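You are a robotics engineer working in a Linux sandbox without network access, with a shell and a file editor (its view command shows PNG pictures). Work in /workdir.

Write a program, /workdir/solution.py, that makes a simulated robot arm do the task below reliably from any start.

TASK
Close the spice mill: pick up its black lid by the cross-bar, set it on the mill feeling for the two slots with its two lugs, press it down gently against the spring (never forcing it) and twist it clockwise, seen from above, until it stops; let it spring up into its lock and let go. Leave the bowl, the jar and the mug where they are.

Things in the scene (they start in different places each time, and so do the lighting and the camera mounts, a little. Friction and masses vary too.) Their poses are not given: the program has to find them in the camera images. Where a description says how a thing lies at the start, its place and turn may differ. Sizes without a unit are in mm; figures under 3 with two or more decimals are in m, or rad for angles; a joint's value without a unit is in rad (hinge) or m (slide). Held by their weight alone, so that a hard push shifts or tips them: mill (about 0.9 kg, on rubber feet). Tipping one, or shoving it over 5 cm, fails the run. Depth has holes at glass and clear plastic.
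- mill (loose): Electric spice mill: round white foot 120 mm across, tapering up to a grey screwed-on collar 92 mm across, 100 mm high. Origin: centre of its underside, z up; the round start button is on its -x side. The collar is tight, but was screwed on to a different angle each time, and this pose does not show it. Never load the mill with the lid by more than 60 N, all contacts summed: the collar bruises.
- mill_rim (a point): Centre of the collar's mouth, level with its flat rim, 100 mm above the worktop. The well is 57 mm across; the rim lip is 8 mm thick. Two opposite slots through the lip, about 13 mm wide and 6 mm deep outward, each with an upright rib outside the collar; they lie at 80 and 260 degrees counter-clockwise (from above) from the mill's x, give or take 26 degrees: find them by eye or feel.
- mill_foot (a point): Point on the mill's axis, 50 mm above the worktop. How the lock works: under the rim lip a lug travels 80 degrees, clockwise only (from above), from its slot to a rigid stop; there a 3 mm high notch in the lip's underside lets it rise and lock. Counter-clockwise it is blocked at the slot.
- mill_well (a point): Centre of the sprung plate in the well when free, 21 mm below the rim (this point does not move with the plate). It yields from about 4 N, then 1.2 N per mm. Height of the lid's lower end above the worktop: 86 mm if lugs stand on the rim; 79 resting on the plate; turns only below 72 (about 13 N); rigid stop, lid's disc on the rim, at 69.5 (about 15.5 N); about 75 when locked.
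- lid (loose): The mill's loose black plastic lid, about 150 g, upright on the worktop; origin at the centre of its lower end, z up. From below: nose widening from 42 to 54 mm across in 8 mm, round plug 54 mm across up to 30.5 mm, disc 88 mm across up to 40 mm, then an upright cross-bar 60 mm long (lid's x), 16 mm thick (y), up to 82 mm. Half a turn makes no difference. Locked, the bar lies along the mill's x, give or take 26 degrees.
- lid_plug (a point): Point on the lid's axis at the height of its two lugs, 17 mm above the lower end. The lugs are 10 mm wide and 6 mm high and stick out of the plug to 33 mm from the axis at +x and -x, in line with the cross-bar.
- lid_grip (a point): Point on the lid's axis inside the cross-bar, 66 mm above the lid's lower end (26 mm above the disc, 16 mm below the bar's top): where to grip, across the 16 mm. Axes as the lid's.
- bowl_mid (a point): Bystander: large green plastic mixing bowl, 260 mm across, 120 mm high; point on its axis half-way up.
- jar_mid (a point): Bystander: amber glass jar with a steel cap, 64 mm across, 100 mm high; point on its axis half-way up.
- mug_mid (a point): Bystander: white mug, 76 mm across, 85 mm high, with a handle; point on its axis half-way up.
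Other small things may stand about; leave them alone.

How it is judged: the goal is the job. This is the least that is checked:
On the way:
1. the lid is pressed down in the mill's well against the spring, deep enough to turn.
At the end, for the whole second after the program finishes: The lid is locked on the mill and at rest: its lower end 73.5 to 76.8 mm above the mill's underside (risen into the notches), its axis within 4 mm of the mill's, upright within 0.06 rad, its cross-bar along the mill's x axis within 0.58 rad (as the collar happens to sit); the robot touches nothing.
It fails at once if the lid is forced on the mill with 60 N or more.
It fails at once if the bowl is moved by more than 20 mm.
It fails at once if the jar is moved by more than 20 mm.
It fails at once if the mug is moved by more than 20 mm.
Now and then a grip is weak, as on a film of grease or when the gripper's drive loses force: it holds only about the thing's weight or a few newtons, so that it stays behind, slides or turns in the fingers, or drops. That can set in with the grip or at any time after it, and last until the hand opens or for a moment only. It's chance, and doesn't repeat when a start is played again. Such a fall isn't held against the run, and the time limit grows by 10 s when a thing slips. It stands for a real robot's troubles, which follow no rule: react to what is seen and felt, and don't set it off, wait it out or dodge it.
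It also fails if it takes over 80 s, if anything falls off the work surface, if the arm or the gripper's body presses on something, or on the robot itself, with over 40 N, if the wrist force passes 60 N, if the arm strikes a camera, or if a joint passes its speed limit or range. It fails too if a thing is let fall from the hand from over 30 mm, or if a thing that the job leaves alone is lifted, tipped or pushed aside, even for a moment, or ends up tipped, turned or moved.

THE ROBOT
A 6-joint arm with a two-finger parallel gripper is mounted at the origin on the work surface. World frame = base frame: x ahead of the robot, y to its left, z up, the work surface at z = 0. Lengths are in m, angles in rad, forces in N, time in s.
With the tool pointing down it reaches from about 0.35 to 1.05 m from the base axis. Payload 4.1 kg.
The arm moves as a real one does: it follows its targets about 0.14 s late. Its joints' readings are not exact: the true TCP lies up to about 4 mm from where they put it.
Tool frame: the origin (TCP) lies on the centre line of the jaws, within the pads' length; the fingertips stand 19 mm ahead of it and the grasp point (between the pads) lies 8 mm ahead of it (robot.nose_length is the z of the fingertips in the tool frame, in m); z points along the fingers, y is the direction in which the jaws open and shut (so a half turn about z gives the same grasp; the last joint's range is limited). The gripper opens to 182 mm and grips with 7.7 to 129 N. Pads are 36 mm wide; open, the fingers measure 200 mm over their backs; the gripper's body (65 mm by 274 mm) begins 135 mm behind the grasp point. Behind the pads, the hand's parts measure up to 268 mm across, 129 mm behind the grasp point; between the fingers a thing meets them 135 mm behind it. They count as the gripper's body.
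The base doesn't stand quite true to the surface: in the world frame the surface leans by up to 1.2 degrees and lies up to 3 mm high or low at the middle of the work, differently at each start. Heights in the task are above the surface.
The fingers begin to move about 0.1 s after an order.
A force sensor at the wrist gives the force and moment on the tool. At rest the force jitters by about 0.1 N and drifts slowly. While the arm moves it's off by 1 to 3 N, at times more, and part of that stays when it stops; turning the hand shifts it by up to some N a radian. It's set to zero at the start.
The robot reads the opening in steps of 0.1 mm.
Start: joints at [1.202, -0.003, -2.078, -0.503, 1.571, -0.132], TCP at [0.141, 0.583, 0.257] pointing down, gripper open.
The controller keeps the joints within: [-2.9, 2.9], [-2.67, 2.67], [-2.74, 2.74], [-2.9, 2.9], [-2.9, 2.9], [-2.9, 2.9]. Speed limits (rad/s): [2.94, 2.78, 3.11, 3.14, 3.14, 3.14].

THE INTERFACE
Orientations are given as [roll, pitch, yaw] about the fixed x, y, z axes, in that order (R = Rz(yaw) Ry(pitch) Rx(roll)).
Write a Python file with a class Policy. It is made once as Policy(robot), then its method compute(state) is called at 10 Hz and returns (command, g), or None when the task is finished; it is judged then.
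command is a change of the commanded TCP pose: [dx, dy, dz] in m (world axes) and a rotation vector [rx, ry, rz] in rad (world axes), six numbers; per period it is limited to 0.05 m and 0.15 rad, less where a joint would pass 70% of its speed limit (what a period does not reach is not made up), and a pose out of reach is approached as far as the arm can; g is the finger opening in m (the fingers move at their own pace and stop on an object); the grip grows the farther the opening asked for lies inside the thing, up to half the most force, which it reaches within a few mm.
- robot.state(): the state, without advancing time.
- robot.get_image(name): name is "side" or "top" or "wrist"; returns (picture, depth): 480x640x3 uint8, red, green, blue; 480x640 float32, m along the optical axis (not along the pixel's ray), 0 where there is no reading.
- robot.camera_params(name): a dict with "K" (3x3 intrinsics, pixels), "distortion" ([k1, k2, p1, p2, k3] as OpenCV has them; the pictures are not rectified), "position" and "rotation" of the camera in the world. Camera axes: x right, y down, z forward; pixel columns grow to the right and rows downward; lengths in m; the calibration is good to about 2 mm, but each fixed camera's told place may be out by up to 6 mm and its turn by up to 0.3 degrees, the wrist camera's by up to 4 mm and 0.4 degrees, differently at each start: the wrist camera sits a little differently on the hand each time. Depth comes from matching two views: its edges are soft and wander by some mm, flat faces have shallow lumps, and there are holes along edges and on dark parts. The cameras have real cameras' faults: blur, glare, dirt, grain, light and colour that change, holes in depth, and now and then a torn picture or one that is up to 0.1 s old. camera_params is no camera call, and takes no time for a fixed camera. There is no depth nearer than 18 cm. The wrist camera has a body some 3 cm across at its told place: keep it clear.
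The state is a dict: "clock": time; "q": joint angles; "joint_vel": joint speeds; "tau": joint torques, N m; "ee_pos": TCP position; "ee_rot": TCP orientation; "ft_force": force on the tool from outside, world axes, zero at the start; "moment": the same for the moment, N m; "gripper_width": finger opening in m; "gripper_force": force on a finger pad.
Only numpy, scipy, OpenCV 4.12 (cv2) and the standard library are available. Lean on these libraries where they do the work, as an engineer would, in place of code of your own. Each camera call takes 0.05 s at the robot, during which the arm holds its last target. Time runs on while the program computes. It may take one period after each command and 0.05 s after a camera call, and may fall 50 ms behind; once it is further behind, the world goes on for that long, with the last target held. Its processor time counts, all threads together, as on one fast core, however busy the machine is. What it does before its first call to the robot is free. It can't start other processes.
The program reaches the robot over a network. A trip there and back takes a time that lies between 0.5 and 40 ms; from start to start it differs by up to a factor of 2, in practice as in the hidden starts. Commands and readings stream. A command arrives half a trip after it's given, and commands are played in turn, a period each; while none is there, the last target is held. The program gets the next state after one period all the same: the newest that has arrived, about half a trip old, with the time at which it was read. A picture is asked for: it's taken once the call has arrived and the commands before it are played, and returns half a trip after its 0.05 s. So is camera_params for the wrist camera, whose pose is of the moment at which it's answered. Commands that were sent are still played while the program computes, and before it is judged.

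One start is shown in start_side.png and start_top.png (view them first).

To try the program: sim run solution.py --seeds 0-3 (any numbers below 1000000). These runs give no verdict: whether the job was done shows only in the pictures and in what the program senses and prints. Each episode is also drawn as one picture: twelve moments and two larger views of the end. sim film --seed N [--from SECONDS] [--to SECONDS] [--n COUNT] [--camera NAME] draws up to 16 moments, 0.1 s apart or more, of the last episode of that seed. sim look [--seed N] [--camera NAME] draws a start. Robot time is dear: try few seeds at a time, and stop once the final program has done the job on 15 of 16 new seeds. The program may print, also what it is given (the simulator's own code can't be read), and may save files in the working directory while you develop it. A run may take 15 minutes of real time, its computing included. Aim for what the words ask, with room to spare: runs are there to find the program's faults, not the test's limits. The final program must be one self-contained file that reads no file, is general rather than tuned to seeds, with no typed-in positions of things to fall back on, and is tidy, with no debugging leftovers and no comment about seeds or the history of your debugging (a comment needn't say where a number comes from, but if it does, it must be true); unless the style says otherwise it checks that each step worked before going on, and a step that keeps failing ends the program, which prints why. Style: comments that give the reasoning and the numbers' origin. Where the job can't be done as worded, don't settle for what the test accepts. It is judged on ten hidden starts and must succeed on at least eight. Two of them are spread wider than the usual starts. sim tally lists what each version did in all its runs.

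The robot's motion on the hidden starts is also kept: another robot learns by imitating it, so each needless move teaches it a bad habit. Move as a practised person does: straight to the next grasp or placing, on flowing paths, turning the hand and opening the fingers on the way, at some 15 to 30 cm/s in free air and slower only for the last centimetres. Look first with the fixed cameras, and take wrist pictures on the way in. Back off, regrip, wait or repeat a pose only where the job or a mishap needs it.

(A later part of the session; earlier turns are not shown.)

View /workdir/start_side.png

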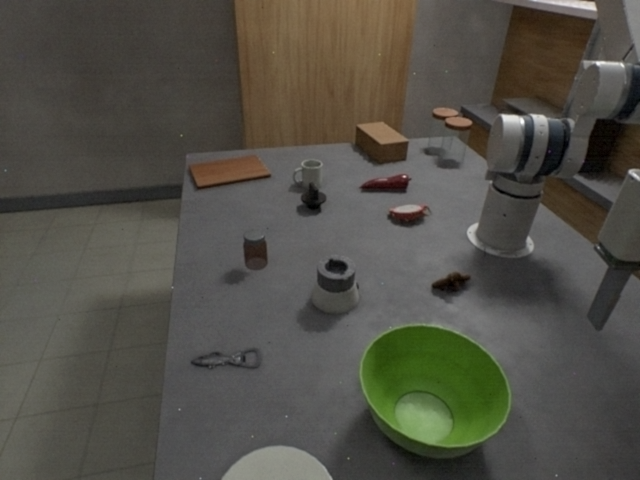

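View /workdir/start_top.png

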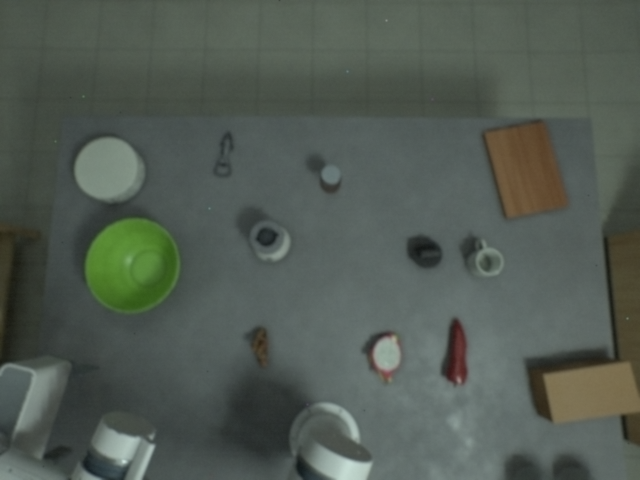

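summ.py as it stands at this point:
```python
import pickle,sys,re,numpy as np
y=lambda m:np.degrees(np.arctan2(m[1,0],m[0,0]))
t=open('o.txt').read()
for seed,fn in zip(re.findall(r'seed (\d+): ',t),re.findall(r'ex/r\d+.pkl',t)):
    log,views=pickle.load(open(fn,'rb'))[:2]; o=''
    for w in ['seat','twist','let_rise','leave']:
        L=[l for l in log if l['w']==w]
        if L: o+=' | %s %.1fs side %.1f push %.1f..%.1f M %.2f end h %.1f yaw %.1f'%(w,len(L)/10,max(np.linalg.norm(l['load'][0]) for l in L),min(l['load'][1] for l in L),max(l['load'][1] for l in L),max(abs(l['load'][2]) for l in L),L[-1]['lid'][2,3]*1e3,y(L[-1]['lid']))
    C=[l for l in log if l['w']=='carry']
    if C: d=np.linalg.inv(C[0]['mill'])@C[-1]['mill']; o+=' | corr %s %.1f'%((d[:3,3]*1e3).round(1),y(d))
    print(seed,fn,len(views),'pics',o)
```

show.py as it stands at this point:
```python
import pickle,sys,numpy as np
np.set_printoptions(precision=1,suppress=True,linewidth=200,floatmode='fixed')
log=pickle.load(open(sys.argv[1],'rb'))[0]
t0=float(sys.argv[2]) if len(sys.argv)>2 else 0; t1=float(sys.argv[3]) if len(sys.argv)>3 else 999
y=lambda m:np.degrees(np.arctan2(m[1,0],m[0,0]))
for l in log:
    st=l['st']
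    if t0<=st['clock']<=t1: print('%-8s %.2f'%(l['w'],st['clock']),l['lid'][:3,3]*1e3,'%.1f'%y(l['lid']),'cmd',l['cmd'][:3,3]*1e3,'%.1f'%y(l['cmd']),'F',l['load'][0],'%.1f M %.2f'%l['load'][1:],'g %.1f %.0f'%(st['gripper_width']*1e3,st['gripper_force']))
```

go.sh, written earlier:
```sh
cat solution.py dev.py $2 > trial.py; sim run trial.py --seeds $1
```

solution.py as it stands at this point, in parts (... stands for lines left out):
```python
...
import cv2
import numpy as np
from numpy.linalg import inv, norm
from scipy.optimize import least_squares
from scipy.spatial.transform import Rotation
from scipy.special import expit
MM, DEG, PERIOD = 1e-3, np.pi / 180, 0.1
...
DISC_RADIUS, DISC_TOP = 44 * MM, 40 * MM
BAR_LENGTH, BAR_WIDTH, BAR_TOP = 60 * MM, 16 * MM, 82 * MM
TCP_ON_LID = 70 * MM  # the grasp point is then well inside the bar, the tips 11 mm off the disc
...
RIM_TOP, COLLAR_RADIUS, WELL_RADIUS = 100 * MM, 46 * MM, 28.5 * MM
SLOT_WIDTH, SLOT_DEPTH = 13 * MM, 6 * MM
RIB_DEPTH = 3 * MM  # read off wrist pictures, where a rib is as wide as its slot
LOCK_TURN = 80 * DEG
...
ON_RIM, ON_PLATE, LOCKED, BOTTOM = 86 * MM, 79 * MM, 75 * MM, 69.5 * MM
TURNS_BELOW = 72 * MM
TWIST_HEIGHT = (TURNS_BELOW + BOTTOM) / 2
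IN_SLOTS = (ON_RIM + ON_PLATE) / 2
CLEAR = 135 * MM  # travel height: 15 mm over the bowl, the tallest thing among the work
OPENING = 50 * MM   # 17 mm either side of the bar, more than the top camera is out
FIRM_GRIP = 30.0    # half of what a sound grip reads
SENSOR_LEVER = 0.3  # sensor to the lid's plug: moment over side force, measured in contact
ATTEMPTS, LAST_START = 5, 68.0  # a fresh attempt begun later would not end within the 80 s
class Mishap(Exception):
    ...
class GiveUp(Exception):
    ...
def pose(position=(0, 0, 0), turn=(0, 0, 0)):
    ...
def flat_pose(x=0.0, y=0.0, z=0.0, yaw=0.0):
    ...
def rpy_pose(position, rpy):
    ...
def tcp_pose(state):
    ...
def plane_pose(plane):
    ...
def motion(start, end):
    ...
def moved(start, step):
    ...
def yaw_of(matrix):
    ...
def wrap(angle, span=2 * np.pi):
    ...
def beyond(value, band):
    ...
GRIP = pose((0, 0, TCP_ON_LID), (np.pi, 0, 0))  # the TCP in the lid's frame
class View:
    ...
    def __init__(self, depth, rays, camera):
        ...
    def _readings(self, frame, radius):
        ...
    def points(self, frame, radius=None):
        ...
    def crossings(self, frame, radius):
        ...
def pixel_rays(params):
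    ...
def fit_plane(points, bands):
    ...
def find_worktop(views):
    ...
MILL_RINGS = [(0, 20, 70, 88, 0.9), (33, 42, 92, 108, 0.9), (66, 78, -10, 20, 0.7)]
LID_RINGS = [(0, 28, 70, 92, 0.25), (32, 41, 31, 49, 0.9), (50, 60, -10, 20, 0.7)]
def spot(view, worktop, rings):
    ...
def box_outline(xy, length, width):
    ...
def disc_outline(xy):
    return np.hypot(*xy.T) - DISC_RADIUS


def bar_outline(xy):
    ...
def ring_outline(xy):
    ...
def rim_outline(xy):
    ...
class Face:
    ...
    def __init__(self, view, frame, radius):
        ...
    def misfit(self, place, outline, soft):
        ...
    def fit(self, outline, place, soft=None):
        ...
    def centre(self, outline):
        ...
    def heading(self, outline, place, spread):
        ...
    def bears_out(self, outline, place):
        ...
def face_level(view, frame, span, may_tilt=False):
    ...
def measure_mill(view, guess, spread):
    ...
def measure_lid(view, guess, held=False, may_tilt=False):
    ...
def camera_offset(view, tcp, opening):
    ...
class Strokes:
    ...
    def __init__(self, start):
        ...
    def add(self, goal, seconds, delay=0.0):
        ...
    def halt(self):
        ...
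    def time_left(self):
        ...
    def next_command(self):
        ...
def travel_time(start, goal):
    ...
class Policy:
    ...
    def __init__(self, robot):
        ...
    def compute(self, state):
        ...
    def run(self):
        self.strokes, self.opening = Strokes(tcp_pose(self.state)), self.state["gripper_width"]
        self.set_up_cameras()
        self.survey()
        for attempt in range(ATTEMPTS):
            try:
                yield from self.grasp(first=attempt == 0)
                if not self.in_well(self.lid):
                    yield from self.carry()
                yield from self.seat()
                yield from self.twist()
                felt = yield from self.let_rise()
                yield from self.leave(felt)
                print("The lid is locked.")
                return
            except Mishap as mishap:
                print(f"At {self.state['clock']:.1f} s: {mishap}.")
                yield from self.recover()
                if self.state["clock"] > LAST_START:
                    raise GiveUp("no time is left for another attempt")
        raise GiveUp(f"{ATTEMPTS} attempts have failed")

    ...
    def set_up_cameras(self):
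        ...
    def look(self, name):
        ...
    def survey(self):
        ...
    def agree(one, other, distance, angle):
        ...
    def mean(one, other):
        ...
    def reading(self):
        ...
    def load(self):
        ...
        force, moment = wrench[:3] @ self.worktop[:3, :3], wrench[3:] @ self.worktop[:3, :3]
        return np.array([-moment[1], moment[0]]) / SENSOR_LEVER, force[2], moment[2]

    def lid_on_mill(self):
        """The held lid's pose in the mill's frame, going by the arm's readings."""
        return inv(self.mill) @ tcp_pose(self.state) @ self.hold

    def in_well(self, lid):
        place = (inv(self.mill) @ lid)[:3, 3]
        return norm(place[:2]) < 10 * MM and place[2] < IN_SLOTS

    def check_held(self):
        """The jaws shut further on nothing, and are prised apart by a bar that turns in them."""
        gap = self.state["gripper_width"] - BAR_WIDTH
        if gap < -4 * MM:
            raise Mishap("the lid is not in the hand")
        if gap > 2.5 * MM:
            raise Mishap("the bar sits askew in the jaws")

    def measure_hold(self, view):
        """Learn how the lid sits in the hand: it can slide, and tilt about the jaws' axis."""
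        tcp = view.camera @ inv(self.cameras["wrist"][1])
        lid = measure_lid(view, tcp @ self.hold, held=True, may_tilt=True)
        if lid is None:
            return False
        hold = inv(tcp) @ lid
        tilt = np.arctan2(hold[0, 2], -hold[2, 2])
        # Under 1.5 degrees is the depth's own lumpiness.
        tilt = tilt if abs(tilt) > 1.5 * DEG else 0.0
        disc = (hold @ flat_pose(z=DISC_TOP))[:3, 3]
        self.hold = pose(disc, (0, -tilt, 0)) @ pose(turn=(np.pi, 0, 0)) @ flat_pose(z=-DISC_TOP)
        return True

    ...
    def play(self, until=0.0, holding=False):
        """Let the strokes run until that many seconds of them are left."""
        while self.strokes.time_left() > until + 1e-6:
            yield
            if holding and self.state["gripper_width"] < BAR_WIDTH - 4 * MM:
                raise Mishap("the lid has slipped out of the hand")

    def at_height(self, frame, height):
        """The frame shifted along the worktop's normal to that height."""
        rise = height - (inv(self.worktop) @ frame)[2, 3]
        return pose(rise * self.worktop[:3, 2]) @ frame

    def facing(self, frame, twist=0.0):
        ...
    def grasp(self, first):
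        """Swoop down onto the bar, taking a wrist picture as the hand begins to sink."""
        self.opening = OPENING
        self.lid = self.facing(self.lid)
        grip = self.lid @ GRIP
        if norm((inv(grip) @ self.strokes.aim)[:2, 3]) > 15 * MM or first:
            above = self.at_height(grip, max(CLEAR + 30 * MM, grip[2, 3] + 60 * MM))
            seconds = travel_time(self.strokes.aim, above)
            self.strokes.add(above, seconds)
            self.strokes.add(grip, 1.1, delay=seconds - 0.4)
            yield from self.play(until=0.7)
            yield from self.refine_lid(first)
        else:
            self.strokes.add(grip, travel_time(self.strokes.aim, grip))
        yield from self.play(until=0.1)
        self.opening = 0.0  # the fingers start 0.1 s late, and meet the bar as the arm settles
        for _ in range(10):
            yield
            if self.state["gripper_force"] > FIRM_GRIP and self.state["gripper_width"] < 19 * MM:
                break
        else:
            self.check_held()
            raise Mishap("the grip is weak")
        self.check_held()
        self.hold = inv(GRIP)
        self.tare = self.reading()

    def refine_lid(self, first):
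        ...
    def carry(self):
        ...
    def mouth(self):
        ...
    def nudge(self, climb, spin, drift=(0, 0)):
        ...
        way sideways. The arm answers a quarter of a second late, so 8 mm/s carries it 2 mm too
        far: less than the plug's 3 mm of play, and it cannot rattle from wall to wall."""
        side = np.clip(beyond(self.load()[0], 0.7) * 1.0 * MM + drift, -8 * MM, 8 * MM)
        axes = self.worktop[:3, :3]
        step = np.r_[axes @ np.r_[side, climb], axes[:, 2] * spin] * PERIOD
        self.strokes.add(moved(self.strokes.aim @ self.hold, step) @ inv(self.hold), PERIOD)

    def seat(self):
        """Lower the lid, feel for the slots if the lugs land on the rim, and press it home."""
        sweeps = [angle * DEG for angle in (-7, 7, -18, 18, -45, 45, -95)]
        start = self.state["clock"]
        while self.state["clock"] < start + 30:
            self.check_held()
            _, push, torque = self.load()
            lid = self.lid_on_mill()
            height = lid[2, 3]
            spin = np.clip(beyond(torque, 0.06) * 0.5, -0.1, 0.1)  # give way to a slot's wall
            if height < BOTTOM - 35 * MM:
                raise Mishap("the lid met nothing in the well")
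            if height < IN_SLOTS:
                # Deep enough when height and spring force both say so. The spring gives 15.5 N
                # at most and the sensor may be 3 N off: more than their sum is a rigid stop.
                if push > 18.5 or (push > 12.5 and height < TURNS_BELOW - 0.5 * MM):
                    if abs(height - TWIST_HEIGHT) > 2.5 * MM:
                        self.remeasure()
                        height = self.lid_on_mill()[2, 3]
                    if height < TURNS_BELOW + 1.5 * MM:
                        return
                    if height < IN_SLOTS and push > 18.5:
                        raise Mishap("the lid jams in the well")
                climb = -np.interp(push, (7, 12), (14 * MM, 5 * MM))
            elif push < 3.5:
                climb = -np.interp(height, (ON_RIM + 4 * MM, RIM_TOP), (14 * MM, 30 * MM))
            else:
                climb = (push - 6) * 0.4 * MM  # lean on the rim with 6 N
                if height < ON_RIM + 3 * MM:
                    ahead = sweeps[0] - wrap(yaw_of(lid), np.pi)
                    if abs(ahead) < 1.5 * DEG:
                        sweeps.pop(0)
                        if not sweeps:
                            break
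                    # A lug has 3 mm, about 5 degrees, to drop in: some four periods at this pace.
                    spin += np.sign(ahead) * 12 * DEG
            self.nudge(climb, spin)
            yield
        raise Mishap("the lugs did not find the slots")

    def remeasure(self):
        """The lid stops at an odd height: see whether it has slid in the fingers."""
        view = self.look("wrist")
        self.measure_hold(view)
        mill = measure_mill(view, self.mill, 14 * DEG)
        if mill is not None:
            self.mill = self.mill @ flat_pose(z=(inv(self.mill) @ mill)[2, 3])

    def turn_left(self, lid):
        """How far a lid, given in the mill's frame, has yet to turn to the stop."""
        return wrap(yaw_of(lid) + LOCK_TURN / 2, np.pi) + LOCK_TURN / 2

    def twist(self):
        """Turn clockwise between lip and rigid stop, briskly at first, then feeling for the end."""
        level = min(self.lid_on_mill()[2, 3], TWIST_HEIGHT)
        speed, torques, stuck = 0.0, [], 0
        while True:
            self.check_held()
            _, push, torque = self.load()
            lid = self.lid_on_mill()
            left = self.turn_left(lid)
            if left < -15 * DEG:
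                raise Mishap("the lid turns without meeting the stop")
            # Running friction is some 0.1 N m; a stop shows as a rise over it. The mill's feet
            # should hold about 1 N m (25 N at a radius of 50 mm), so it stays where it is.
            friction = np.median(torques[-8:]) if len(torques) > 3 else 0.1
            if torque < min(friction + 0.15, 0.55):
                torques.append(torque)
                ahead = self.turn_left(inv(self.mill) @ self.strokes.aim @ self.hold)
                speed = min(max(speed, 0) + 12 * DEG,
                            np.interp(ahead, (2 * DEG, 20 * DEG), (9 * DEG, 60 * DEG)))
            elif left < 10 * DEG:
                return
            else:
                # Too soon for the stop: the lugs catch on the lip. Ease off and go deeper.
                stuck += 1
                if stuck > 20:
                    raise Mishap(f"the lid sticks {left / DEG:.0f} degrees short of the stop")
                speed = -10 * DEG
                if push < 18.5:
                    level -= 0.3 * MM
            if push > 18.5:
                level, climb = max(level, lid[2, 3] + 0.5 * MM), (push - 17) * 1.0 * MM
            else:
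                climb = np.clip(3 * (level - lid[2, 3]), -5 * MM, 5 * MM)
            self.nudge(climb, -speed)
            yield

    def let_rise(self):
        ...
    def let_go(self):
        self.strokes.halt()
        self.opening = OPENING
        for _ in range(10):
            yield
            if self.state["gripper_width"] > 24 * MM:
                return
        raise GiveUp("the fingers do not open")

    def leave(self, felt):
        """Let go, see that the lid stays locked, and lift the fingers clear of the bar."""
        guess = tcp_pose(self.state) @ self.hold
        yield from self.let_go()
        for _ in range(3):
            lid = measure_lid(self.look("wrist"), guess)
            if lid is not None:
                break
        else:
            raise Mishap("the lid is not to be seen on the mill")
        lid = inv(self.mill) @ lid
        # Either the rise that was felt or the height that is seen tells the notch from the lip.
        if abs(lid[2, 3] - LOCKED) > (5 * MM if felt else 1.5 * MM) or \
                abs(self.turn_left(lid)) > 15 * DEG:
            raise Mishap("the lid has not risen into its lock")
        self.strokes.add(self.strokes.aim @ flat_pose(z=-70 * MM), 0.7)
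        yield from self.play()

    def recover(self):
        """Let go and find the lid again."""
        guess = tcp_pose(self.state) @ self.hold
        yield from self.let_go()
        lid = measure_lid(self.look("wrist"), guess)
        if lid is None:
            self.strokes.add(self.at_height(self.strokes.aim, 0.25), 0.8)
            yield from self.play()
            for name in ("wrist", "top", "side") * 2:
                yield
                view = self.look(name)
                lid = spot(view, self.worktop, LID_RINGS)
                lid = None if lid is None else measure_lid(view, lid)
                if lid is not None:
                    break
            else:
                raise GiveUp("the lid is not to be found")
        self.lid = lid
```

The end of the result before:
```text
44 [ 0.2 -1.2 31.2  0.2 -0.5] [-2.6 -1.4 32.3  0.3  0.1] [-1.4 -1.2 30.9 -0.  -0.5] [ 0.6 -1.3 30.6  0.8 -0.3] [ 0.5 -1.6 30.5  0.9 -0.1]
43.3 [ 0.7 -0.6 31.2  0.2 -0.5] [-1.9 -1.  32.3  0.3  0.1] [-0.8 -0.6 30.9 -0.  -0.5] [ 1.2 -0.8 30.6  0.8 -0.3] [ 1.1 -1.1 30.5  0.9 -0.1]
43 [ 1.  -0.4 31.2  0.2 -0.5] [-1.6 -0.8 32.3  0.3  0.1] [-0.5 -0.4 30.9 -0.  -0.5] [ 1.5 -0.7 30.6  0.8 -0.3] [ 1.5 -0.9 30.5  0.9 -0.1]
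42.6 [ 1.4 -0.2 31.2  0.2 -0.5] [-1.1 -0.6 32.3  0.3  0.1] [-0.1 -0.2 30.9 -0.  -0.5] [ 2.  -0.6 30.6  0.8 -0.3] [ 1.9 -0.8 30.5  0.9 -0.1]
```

```bash
cd /workdir; cat > ed.py <<'E'
s=open('solution.py').read()
def rep(a,b):
    global s
    assert s.count(a)==1,(s.count(a),a)
    s=s.replace(a,b)
def between(a,b,new):
    global s
    i=s.index(a); j=s.index(b,i) if b else len(s); s=s[:i]+new+s[j:]
def save(): open('solution.py','w').write(s)
E
python3 - <<'E'
exec(open('ed.py').read())
rep("    return np.hypot(*xy.T) - DISC_RADIUS","    return np.hypot(*xy.T) - (DISC_RADIUS - 1 * MM)  # in depth its flat top ends 1 mm short")
between("                yield from self.grasp(first","                yield from self.seat()",'''                if self.opening > 0:
                    yield from self.grasp(first=attempt == 0)
                if not self.in_well():
                    yield from self.carry()
''')
between("    def in_well(","    def measure_hold",'''    def in_well(self):
        place = self.lid_on_mill()[:3, 3]
        return norm(place[:2]) < 10 * MM and place[2] < IN_SLOTS

    def grip_is_firm(self):
        """A bar that turns in weak jaws prises them apart: 2.5 mm is 4 degrees on these pads."""
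        gap = self.state["gripper_width"] - BAR_WIDTH
        return self.state["gripper_force"] > FIRM_GRIP and abs(gap) < 2.5 * MM

    def check_held(self):
        if self.state["gripper_width"] < BAR_WIDTH - 4 * MM:
            raise Mishap("the lid has slipped out of the hand")

    def check_firm(self):
        """For when the lid stands on something, so that it can be gripped afresh."""
        self.check_held()
        if not self.grip_is_firm():
            raise Mishap("the grip is weak")

    def confirm(self, measure, expected, distance, angle):
        """A pose from the wrist camera, or None. A picture may be stale or torn, so a result
        far from the expected one must be borne out by the next."""
        for _ in range(4):
            found = measure(self.look("wrist"))
            if found is not None:
                if self.agree(found, expected, distance, angle):
                    return found
                expected = found
            yield
        return None

''')
rep('''        disc = (hold @ flat_pose(z=DISC_TOP))[:3, 3]
''','''        disc = (hold @ flat_pose(z=DISC_TOP))[:3, 3] * (1, 0, 1)  # the jaws centre the bar
''')
rep('''        if lid is None:
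            return False
        hold''','''        if lid is None:
            return
        hold''')
rep('''flat_pose(z=-DISC_TOP)
        return True
''','''flat_pose(z=-DISC_TOP)
''')
between("    def play(","    def at_height",'''    def play(self, until=0.0):
        """Let the strokes run until that many seconds of them are left."""
        while self.strokes.time_left() > until + 1e-6:
            yield

''')
between("        for _ in range(10):\n            yield\n            if self.state[\"gripper_force\"]","    def mouth",'''        for _ in range(7):
            yield
            if self.grip_is_firm():
                break
        self.hold, self.tare = inv(GRIP), self.reading()
        self.check_firm()

    def refine_lid(self, first):
        lid = yield from self.confirm(lambda view: measure_lid(view, self.lid), self.lid,
                                      10 * MM, 12 * DEG)
        if lid is None:
            raise Mishap("the wrist camera does not show the lid where it should be")
        if first:
            # The top camera is out by about as much at the mill as it proves to be here.
            self.mill = pose(lid[:3, 3] - self.lid[:3, 3]) @ self.mill
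        self.lid = self.facing(lid)
        self.strokes.add(self.lid @ GRIP, 0.5)

    def carry(self):
        """Lift the lid over to the mill in one arch, lugs turned to the slots on the way."""
        self.mill = self.facing(self.mill, twist=LOCK_TURN + 10 * DEG)
        lifted = self.at_height(self.strokes.aim @ self.hold, CLEAR) @ inv(self.hold)
        above = self.at_height(self.mill, CLEAR) @ inv(self.hold)
        seconds = travel_time(lifted, above)
        # Sideways only from half-way up: the fingers have then left a bar that stays behind.
        self.strokes.add(lifted, 0.8)
        self.strokes.add(above, seconds, delay=0.4)
        self.strokes.add(self.mouth(), 0.9, delay=0.4 + seconds - 0.2)
        readings = []
        for _ in self.play(until=0.5):
            self.check_held()
            readings.append(self.reading())
            yield

        # One picture shows the lid in the hand and, past the disc's edge, the collar with a
        # rib, so the camera's own errors cancel. Failing that, the top camera's word stands.
        def measure_both(view):
            self.measure_hold(view)
            return measure_mill(view, self.mill, 14 * DEG)

        mill = yield from self.confirm(measure_both, self.mill, 6 * MM, 6 * DEG)
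        if mill is not None:
            self.mill = mill
        self.strokes.add(self.mouth(), 0.4)
        for _ in self.play(until=0.1):
            self.check_held()
            readings.append(self.reading())
            yield
        # The sensor shifts as the hand moves and turns: zero it on the last of the free air.
        self.tare = np.median(readings[-5:], axis=0)

''')
between("    def seat(","    def turn_left",'''    def seat(self):
        """Lower the lid, feel for the slots if the lugs land on the rim, and press it down."""
        from_above = not self.in_well()
        sweeps = [angle * DEG for angle in (-7, 7, -16, 16, -30, 30)]
        leaning = 0
        for _ in range(250):
            self.check_held()
            _, push, torque = self.load()
            lid = self.lid_on_mill()
            height = lid[2, 3]
            spin = np.clip(beyond(torque, 0.06) * 0.5, -0.1, 0.1)  # give way to a slot's wall
            if height < BOTTOM - 35 * MM:
                raise Mishap("the lid meets nothing in the well")
            if height < IN_SLOTS:
                # Deep enough when height and spring force both say so. The spring gives 15.5 N
                # at most and the sensor may be 3 N off: more than their sum is a rigid stop.
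                if push > 18.5 or (push > 12.5 and height < TURNS_BELOW - 0.5 * MM):
                    if abs(height - TWIST_HEIGHT) > 2.5 * MM:  # has it slid in the fingers?
                        self.measure_hold(self.look("wrist"))
                        height = self.lid_on_mill()[2, 3]
                    if height < LOCKED:
                        if from_above:  # the lugs now lie in the slots
                            self.mill = self.mill @ flat_pose(yaw=yaw_of(lid))
                        return
                    if height < IN_SLOTS and push > 18.5:
                        raise Mishap("the lid jams in the well")
                climb = -np.interp(push, (7, 12, 18), (14 * MM, 5 * MM, 3 * MM))
            elif push < 3.5:
                climb = -np.interp(height, (ON_RIM + 4 * MM, RIM_TOP), (14 * MM, 30 * MM))
            else:
                leaning += 1
                if leaning % 25 == 4:  # it does not sink: has it slid in the fingers?
                    self.measure_hold(self.look("wrist"))
                climb = np.clip((push - 6) * 0.6 * MM, -2 * MM, 10 * MM)  # lean with 6 N
                if height > ON_RIM + 4 * MM:
                    if leaning > 35:
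                        raise Mishap("the lid's nose does not enter the well")
                elif leaning > 1:
                    self.check_firm()
                    ahead = sweeps[0] - yaw_of(lid)
                    if abs(ahead) < 1.5 * DEG or torque * np.sign(ahead) < -0.45:
                        sweeps.pop(0)
                        if not sweeps:
                            break
                    # A lug has 3 mm, about 5 degrees, to drop in: some four periods at this pace.
                    spin = np.sign(ahead) * 12 * DEG
            self.nudge(climb, spin)
            yield
        raise Mishap("the lugs do not find the slots")

''')
rep('''        while True:
            self.check_held()
''','''        for _ in range(120):
            self.check_firm()
''')
rep('''                raise Mishap("the lid turns without meeting the stop")
''','''                break
''')
rep('''            if torque < min(friction + 0.15, 0.55):''','''            if torque < (0.5 if left > 3 * DEG else min(friction + 0.17, 0.5)):''')
rep('''            self.nudge(climb, -speed)
            yield
''','''            self.nudge(climb, -speed)
            yield
        raise Mishap("the lid turns without meeting the stop")
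''')
between("        lid = inv(self.mill) @ lid\n        # Either",'        self.strokes.add(self.strokes.aim @ flat_pose(z=-70','''        lid = inv(self.mill) @ lid
        # Either the rise that was felt or the height that is seen tells the notch from the lip.
        risen = felt or lid[2, 3] > (TURNS_BELOW + LOCKED) / 2
        if not risen or lid[2, 3] > ON_PLATE + 1 * MM or abs(self.turn_left(lid)) > 15 * DEG:
            raise Mishap("the lid has not risen into its lock")
''')
between("    def recover(",None,'''    def recover(self):
        """Keep a good grip on a lid that is out of the well; else let go and find the lid."""
        self.strokes.halt()
        if self.opening == 0:
            if self.grip_is_firm() and not self.in_well():
                return
            for _ in range(30):  # released under load, the spring would throw the lid
                if self.load()[1] < 5 or not self.in_well():
                    break
                self.nudge(12 * MM, 0)
                yield
        guesses = [tcp_pose(self.state) @ self.hold, self.lid]
        yield from self.let_go()
        yield
        view = self.look("wrist")
        for guess in guesses:
            lid = measure_lid(view, guess)
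            if lid is not None:
                self.lid = lid
                return
        self.strokes.add(self.at_height(self.strokes.aim, 0.25), 0.8)
        yield from self.play()
        for name in ("wrist", "top", "side") * 2:
            yield
            view = self.look(name)
            lid = spot(view, self.worktop, LID_RINGS)
            lid = None if lid is None else measure_lid(view, lid)
            if lid is not None:
                self.lid = lid
                return
        raise GiveUp("the lid is not to be found")
''')
save()
E
cat > inj_slot.py <<'E'
_Q=Policy
class Policy(_Q):
    def confirm(s,m,e,d,a):
        r=yield from super().confirm(m,e,d,a)
        if s.opening==0: r=r@flat_pose(3*MM,-3*MM,0,-11*DEG)
        return r
E
cat > inj_drop.py <<'E'
_Q=Policy
class Policy(_Q):
    n=0
    def compute(s,st):
        c=super().compute(st)
        if c is not None and (s.where()=='carry' or s.n):
            s.n+=1
            if 14<=s.n<18: c=(c[0],0.019)
        return c
E
bash go.sh 5-5 inj_slot.py | tee o.txt; python3 summ.py;  python3 show.py $(grep -o 'ex/r.*pkl' o.txt) 7.5 17; bash go.sh 6-7 inj_drop.py
```

```text
seed 5: ran (18.09 s, 0.21 s of it while the program computed)
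  peaks (forces smoothed over 0.04 s; joint_speed as a share of its limit): {'wrist_N': 21.77, 'joint_speed': 0.33}
  printed:
    felt True hold [ 0.2  0.  71.2] tilt 0.0
    seen [-0.2 -5.2 76.4] -83.1
    The lid is locked.
    ex/r10652.pkl
seed 5 drawn, picture: /workdir/pics/film_17_5.png
1 run
5 ex/r10652.pkl 10 pics  | seat 5.0s side 7.2 push 0.0..21.9 M 0.15 end h 71.7 yaw 8.5 | twist 2.4s side 9.1 push 14.5..23.9 M 0.19 end h 70.9 yaw -81.4 | let_rise 0.9s side 8.2 push 10.5..17.9 M 0.30 end h 74.1 yaw -83.2 | leave 0.9s side 4.6 push 0.7..10.0 M 0.11 end h 133.6 yaw -83.3 | corr [-0.9 -6.6  1.1] -9.6
seat     7.58 [-0.6  5.5 98.0] 2.9 cmd [ 0.0  0.0 95.3] 0.0 F [0.1 0.0] 0.0 M 0.01 g 15.7 64
seat     7.68 [-0.7  4.1 96.6] 1.1 cmd [ 0.0  0.0 92.9] 0.0 F [-0.1  0.1] 0.2 M 0.00 g 15.7 64
seat     7.78 [-0.2  2.5 95.1] 0.4 cmd [ 0.0  0.0 90.7] 0.0 F [0.0 0.1] 0.3 M -0.00 g 15.7 64
seat     7.88 [ 0.2  0.8 93.8] 0.2 cmd [-0.2  0.1 88.7] 0.0 F [-3.3  0.3] 3.3 M 0.02 g 15.7 64
seat     7.98 [ 0.5 -0.8 92.9] 0.1 cmd [-0.3  0.2 86.8] 0.0 F [-1.8  0.4] 0.2 M -0.01 g 15.7 64
seat     8.08 [ 0.9 -1.6 91.5] 0.0 cmd [-0.5  0.3 85.2] 0.0 F [-2.8  0.5] 1.4 M -0.01 g 15.7 64
seat     8.18 [ 0.5 -1.1 89.1] 0.0 cmd [-0.5  0.3 83.8] 0.0 F [0.1 0.2] 0.4 M -0.01 g 15.7 64
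seat     8.28 [ 0.0 -0.5 87.0] 0.0 cmd [-0.5  0.3 83.8] 0.0 F [-0.5  0.6] 6.9 M 0.00 g 15.7 64
seat     8.38 [ 0.7 -1.6 86.8] 0.0 cmd [-0.7  0.6 84.4] -1.2 F [-4.0  2.6] 16.4 M 0.03 g 15.7 65
seat     8.48 [ 0.8 -1.7 86.7] -0.2 cmd [-1.0  1.1 85.3] -2.4 F [-6.1  3.8] 20.2 M 0.14 g 15.7 65
seat     8.58 [ 0.8 -1.8 86.8] -1.0 cmd [-1.3  1.6 86.2] -3.6 F [-5.2  3.1] 20.7 M 0.14 g 15.7 65
seat     8.73 [ 0.8 -1.8 86.8] -2.3 cmd [-1.6  2.0 87.2] -4.8 F [-5.2  3.1] 21.9 M 0.15 g 15.7 65
seat     8.83 [ 0.7 -1.7 87.0] -3.3 cmd [-1.8  2.1 87.5] -6.0 F [-2.8  1.5] 11.5 M 0.09 g 15.7 64
seat     8.93 [ 0.4 -1.1 87.2] -4.4 cmd [-1.8  2.1 87.4] -7.2 F [ 0.5 -0.4] 3.6 M 0.01 g 15.7 64
seat     9.03 [-0.5  0.3 87.2] -5.6 cmd [-1.8  2.1 86.0] -7.2 F [ 0.4 -0.2] 2.7 M -0.01 g 15.7 64
seat     9.13 [-1.1  1.2 87.3] -6.7 cmd [-1.8  2.0 84.6] -7.2 F [ 1.7 -2.2] 0.2 M -0.06 g 15.7 65
seat     9.23 [-1.3  1.5 87.1] -7.0 cmd [-1.6  1.6 84.6] -6.0 F [ 3.5 -3.5] 7.1 M 0.02 g 15.7 65
seat     9.33 [-1.3  1.5 87.1] -7.1 cmd [-1.5  1.1 84.9] -4.8 F [ 4.1 -4.0] 9.8 M 0.02 g 15.7 65
seat     9.43 [-1.3  1.6 87.1] -6.5 cmd [-1.2  0.8 85.0] -3.6 F [ 4.7 -2.9] 9.0 M -0.13 g 15.7 65
seat     9.53 [-1.3  1.6 87.1] -5.4 cmd [-1.0  0.4 85.2] -2.4 F [ 4.5 -2.6] 8.9 M -0.10 g 15.7 65
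seat     9.63 [-1.3  1.6 87.1] -4.3 cmd [-0.7  0.1 85.4] -1.2 F [ 4.5 -2.2] 9.2 M -0.13 g 15.7 65
seat     9.73 [-1.3  1.6 87.1] -3.1 cmd [-0.5 -0.2 85.6] 0.0 F [ 4.2 -2.1] 8.8 M -0.11 g 15.7 65
seat     9.83 [-1.3  1.6 87.1] -1.9 cmd [-0.3 -0.5 85.7] 1.2 F [ 3.7 -2.1] 8.8 M -0.10 g 15.7 65
seat     9.93 [-1.3  1.6 87.1] -0.7 cmd [-0.1 -0.7 85.9] 2.4 F [ 3.5 -2.0] 8.0 M -0.09 g 15.7 65
seat     10.03 [-1.3  1.6 87.1] 0.5 cmd [ 0.1 -0.9 86.0] 3.6 F [ 3.2 -2.0] 7.9 M -0.12 g 15.7 64
seat     10.13 [-1.3  1.6 87.0] 1.7 cmd [ 0.2 -1.1 86.0] 4.8 F [ 3.1 -1.8] 7.3 M -0.10 g 15.7 64
seat     10.23 [-1.3  1.7 86.8] 2.9 cmd [ 0.4 -1.3 86.6] 6.0 F [ 3.1 -1.7] 14.7 M -0.14 g 15.7 64
seat     10.33 [-1.4  1.7 86.7] 4.1 cmd [ 0.6 -1.6 87.1] 7.2 F [ 3.3 -1.7] 15.0 M -0.14 g 15.7 64
seat     10.43 [-1.4  1.8 86.7] 5.3 cmd [ 0.8 -1.7 87.5] 8.4 F [ 3.2 -1.2] 12.0 M -0.15 g 15.7 64
seat     10.53 [-1.4  1.8 86.6] 6.5 cmd [ 1.0 -1.9 87.7] 9.6 F [ 3.2 -0.9] 10.0 M -0.12 g 15.7 64
seat     10.63 [-1.4  1.8 86.6] 7.7 cmd [ 1.2 -2.0 87.8] 8.4 F [ 3.4 -1.1] 6.9 M -0.10 g 15.7 64
seat     10.73 [-1.4  1.8 86.8] 8.6 cmd [ 1.3 -2.1 86.4] 8.4 F [ 2.3 -1.0] 3.1 M -0.03 g 15.7 64
seat     10.83 [-1.0  1.1 86.8] 8.6 cmd [ 1.3 -2.1 85.0] 8.4 F [-0.5  0.3] 2.5 M -0.02 g 15.7 64
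seat     10.93 [-0.7  0.5 85.8] 8.6 cmd [ 1.3 -2.1 83.6] 8.4 F [ 0.6 -0.6] 1.0 M 0.05 g 15.7 64
seat     11.03 [-0.9  0.9 83.9] 8.5 cmd [ 1.3 -2.3 82.2] 8.5 F [ 1.6 -1.9] 1.3 M 0.09 g 15.7 64
seat     11.13 [-0.4  0.1 82.9] 8.4 cmd [ 1.3 -2.1 80.8] 8.5 F [-1.8  2.1] 0.6 M 0.07 g 15.7 64
seat     11.23 [ 0.5 -1.3 82.5] 8.4 cmd [ 1.3 -1.9 79.4] 8.5 F [-1.8  2.0] 0.5 M 0.05 g 15.7 64
seat     11.33 [ 1.3 -2.7 82.3] 8.5 cmd [ 1.2 -1.8 78.0] 8.5 F [-1.9  1.9] 0.3 M 0.07 g 15.7 64
seat     11.43 [ 2.3 -3.7 82.0] 8.5 cmd [ 1.0 -1.6 76.6] 8.5 F [-3.0  1.5] 1.2 M 0.02 g 15.7 64
seat     11.53 [ 3.1 -4.7 81.7] 8.5 cmd [ 0.9 -1.4 75.2] 8.5 F [-3.0  1.7] 1.2 M -0.02 g 15.7 64
seat     11.63 [ 3.2 -4.8 80.5] 8.5 cmd [ 0.9 -1.4 73.8] 8.5 F [-0.0  0.2] 0.8 M -0.02 g 15.7 64
seat     11.73 [ 2.8 -4.2 78.8] 8.5 cmd [ 0.9 -1.4 72.4] 8.5 F [ 0.7 -0.5] 5.9 M -0.00 g 15.7 64
seat     11.83 [ 2.4 -3.5 76.9] 8.5 cmd [ 0.9 -1.4 71.2] 8.5 F [ 1.1 -0.8] 8.2 M 0.01 g 15.7 64
seat     11.93 [ 2.3 -3.4 75.4] 8.5 cmd [ 0.9 -1.4 70.3] 8.5 F [ 0.8 -0.3] 9.8 M 0.00 g 15.7 64
seat     12.03 [ 2.3 -3.5 74.2] 8.5 cmd [ 0.9 -1.4 69.7] 8.5 F [-0.1  0.4] 11.5 M 0.01 g 15.7 64
seat     12.13 [ 2.3 -3.5 73.2] 8.5 cmd [ 0.9 -1.4 69.2] 8.5 F [-0.5  1.0] 12.4 M -0.00 g 15.7 64
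seat     12.23 [ 2.3 -3.5 72.6] 8.5 cmd [ 0.9 -1.3 68.8] 8.5 F [-1.1  1.4] 13.3 M 0.00 g 15.7 64
seat     12.33 [ 2.3 -3.5 72.1] 8.5 cmd [ 0.9 -1.2 68.3] 8.5 F [-1.6  1.5] 13.9 M -0.00 g 15.7 64
seat     12.43 [ 2.3 -3.6 71.7] 8.5 cmd [ 0.9 -1.1 67.9] 8.5 F [-1.5  1.7] 14.1 M -0.01 g 15.7 64
twist    12.53 [ 1.8 -3.9 71.3] -0.0 cmd [ 0.7 -1.1 67.7] -1.1 F [-1.6  1.8] 14.6 M -0.01 g 15.7 64
twist    12.63 [ 1.8 -3.9 71.0] -0.1 cmd [ 0.7 -1.0 67.7] -3.5 F [-0.9  1.1] 15.1 M 0.03 g 15.7 64
twist    12.73 [ 1.8 -4.1 71.0] -1.1 cmd [ 0.7 -1.0 67.6] -7.1 F [-0.5 -0.1] 14.9 M 0.02 g 15.7 64
twist    12.83 [ 1.9 -4.2 71.0] -3.2 cmd [ 0.7 -1.0 67.5] -11.9 F [-0.1 -0.4] 15.0 M 0.04 g 15.7 64
twist    12.93 [ 1.9 -4.3 71.0] -6.5 cmd [ 0.7 -1.0 67.4] -17.9 F [ 0.1 -0.6] 14.8 M 0.02 g 15.7 64
twist    13.03 [ 1.9 -4.4 71.0] -10.9 cmd [ 0.7 -1.0 67.4] -23.9 F [ 0.2 -0.7] 15.0 M 0.04 g 15.7 64
twist    13.13 [ 1.9 -4.4 70.9] -16.4 cmd [ 0.7 -1.0 67.3] -29.9 F [ 0.3 -0.8] 14.5 M 0.02 g 15.7 64
twist    13.23 [ 1.9 -4.5 70.9] -22.2 cmd [ 0.7 -1.0 67.3] -35.9 F [ 0.3 -0.8] 14.6 M -0.00 g 15.7 64
twist    13.33 [ 2.0 -4.5 70.9] -28.2 cmd [ 0.7 -1.1 67.3] -41.9 F [ 0.3 -0.9] 15.3 M -0.00 g 15.7 64
twist    13.43 [ 2.0 -4.6 70.9] -34.2 cmd [ 0.7 -1.1 67.2] -47.9 F [ 0.4 -1.0] 15.9 M -0.01 g 15.7 65
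twist    13.53 [ 2.0 -4.7 70.9] -40.2 cmd [ 0.6 -1.1 67.2] -53.9 F [ 0.5 -1.0] 16.0 M -0.00 g 15.7 65
twist    13.63 [ 2.0 -4.8 70.9] -46.2 cmd [ 0.6 -1.2 67.1] -59.9 F [ 0.3 -1.7] 15.5 M -0.00 g 15.7 65
twist    13.73 [ 2.0 -4.9 70.9] -52.2 cmd [ 0.5 -1.3 67.1] -65.9 F [ 0.1 -2.0] 16.3 M -0.00 g 15.7 65
twist    13.83 [ 1.9 -5.0 70.9] -58.2 cmd [ 0.2 -1.5 67.1] -70.3 F [-1.3 -4.3] 17.2 M 0.01 g 15.7 65
twist    13.93 [ 1.9 -5.1 70.9] -63.9 cmd [-0.1 -1.8 67.0] -73.3 F [-1.4 -4.9] 18.3 M 0.01 g 15.7 65
twist    14.03 [ 1.9 -5.2 70.8] -68.5 cmd [-0.6 -2.2 67.2] -75.6 F [-2.9 -6.6] 18.9 M 0.06 g 15.7 65
twist    14.13 [ 1.8 -5.2 70.8] -72.0 cmd [-1.2 -2.5 67.6] -77.2 F [-3.8 -7.2] 20.7 M 0.07 g 15.7 65
twist    14.23 [ 1.8 -5.2 70.8] -74.5 cmd [-1.9 -2.8 68.0] -78.3 F [-4.2 -7.4] 21.0 M 0.07 g 15.7 65
twist    14.33 [ 1.8 -5.2 70.8] -76.3 cmd [-2.6 -3.2 68.3] -79.2 F [-4.2 -8.1] 20.7 M 0.04 g 15.7 65
twist    14.43 [ 1.5 -5.5 70.9] -77.6 cmd [-2.7 -3.3 68.9] -80.1 F [ 0.3 -1.6] 22.8 M 0.02 g 15.7 65
twist    14.53 [ 1.1 -5.8 70.9] -78.7 cmd [-2.5 -3.4 69.6] -81.0 F [2.3 0.8] 23.9 M 0.00 g 15.7 65
twist    14.63 [ 0.9 -5.9 70.9] -79.6 cmd [-2.4 -3.5 70.2] -81.9 F [ 2.1 -0.5] 23.1 M 0.02 g 15.7 65
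twist    14.73 [ 0.7 -6.0 70.9] -80.5 cmd [-2.5 -3.6 70.8] -82.8 F [ 0.7 -2.2] 22.8 M 0.09 g 15.7 65
twist    14.83 [ 0.6 -6.0 70.9] -81.4 cmd [-2.8 -3.8 71.5] -83.7 F [-2.1 -3.7] 23.7 M 0.19 g 15.7 65
let_rise 14.93 [ 0.2 -5.7 70.9] -82.3 cmd [-3.1 -4.4 72.7] -83.4 F [ 1.9 -7.5] 17.9 M 0.30 g 15.7 65
let_rise 15.03 [-0.2 -5.1 71.1] -83.0 cmd [-2.8 -5.1 73.9] -83.3 F [ 4.5 -3.4] 15.9 M 0.25 g 15.7 65
let_rise 15.13 [-0.6 -4.3 71.1] -83.1 cmd [-2.3 -5.7 75.1] -83.2 F [ 6.3 -0.6] 15.1 M 0.16 g 15.7 65
let_rise 15.23 [-1.1 -3.6 71.2] -83.2 cmd [-2.0 -6.7 76.3] -83.2 F [ 7.8 -2.7] 14.6 M 0.06 g 15.7 64
let_rise 15.33 [-1.2 -3.4 71.6] -83.2 cmd [-1.7 -7.6 77.5] -83.2 F [ 5.3 -2.1] 12.1 M 0.05 g 15.7 64
let_rise 15.43 [-1.2 -3.5 72.1] -83.2 cmd [-1.3 -8.4 78.6] -83.2 F [ 2.4 -0.1] 11.9 M 0.04 g 15.7 64
let_rise 15.53 [-1.2 -3.5 72.7] -83.2 cmd [-0.9 -9.1 79.6] -83.2 F [0.2 1.6] 11.7 M 0.02 g 15.7 64
let_rise 15.63 [-1.0 -3.8 73.3] -83.2 cmd [-0.3 -9.7 80.4] -83.2 F [-1.3  2.0] 11.2 M 0.02 g 15.7 64
let_rise 15.73 [-0.9 -4.4 74.1] -83.2 cmd [ -0.1 -10.1  81.0] -83.2 F [-2.5  0.8] 10.5 M 0.05 g 15.7 65
leave    15.83 [-0.7 -4.9 74.7] -83.2 cmd [ -0.1 -10.1  81.0] -83.2 F [-3.6 -0.2] 10.0 M 0.06 g 15.7 65
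leave    15.93 [-0.6 -5.3 75.2] -83.2 cmd [ -0.1 -10.1  81.0] -83.2 F [-4.5 -1.1] 9.5 M 0.11 g 15.7 65
leave    16.03 [-0.6 -4.8 75.0] -83.2 cmd [ -0.1 -10.1  84.9] -83.2 F [0.1 0.1] 1.3 M -0.07 g 31.3 0
leave    16.18 [ 0.2 -6.7 78.3] -83.2 cmd [ -0.1 -10.1  94.9] -83.2 F [ 0.2 -0.1] 1.4 M -0.07 g 49.1 0
leave    16.28 [ 0.6 -7.3 82.6] -83.2 cmd [ -0.1 -10.1 108.5] -83.2 F [0.2 0.0] 1.2 M -0.07 g 49.8 0
leave    16.38 [ 0.8 -7.6 91.3] -83.2 cmd [ -0.1 -10.1 123.4] -83.2 F [ 0.3 -0.1] 1.3 M -0.08 g 50.0 0
leave    16.48 [  0.9  -8.6 104.4] -83.2 cmd [ -0.1 -10.1 137.1] -83.2 F [ 0.2 -0.1] 2.0 M -0.07 g 50.0 0
leave    16.58 [  0.9  -9.4 119.2] -83.3 cmd [ -0.1 -10.1 147.1] -83.2 F [0.3 0.0] 0.7 M -0.08 g 50.0 0
leave    16.68 [  1.1 -10.1 133.6] -83.3 cmd [ -0.1 -10.1 151.0] -83.2 F [ 0.2 -0.1] 3.1 M -0.10 g 50.0 0
end      16.78 [  1.4 -10.7 145.2] -83.3 cmd [ -0.1 -10.1 151.0] -83.2 F [ 0.2 -0.0] 3.4 M -0.08 g 50.0 0
seed 6: ran (9.55 s, 0.62 s of it while the program computed)
  peaks (forces smoothed over 0.04 s; joint_speed as a share of its limit): {'wrist_N': 3.44, 'joint_speed': 0.32}
  printed:
    At 5.7 s: the lid has slipped out of the hand.
    Giving up: the lid is not to be found.
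    ex/r11789.pkl
seed 7: ran (10.44 s, 0.61 s of it while the program computed)
  peaks (forces smoothed over 0.04 s; joint_speed as a share of its limit): {'wrist_N': 3.61, 'joint_speed': 0.37}
  printed:
    At 6.6 s: the lid has slipped out of the hand.
    Giving up: the lid is not to be found.
    ex/r11790.pkl
seed 6 drawn, picture: /workdir/pics/film_19_6.png
seed 7 drawn, picture: /workdir/pics/film_19_7.png
2 run
```

View /workdir/pics/film_19_6.png

View /workdir/pics/film_19_7.png

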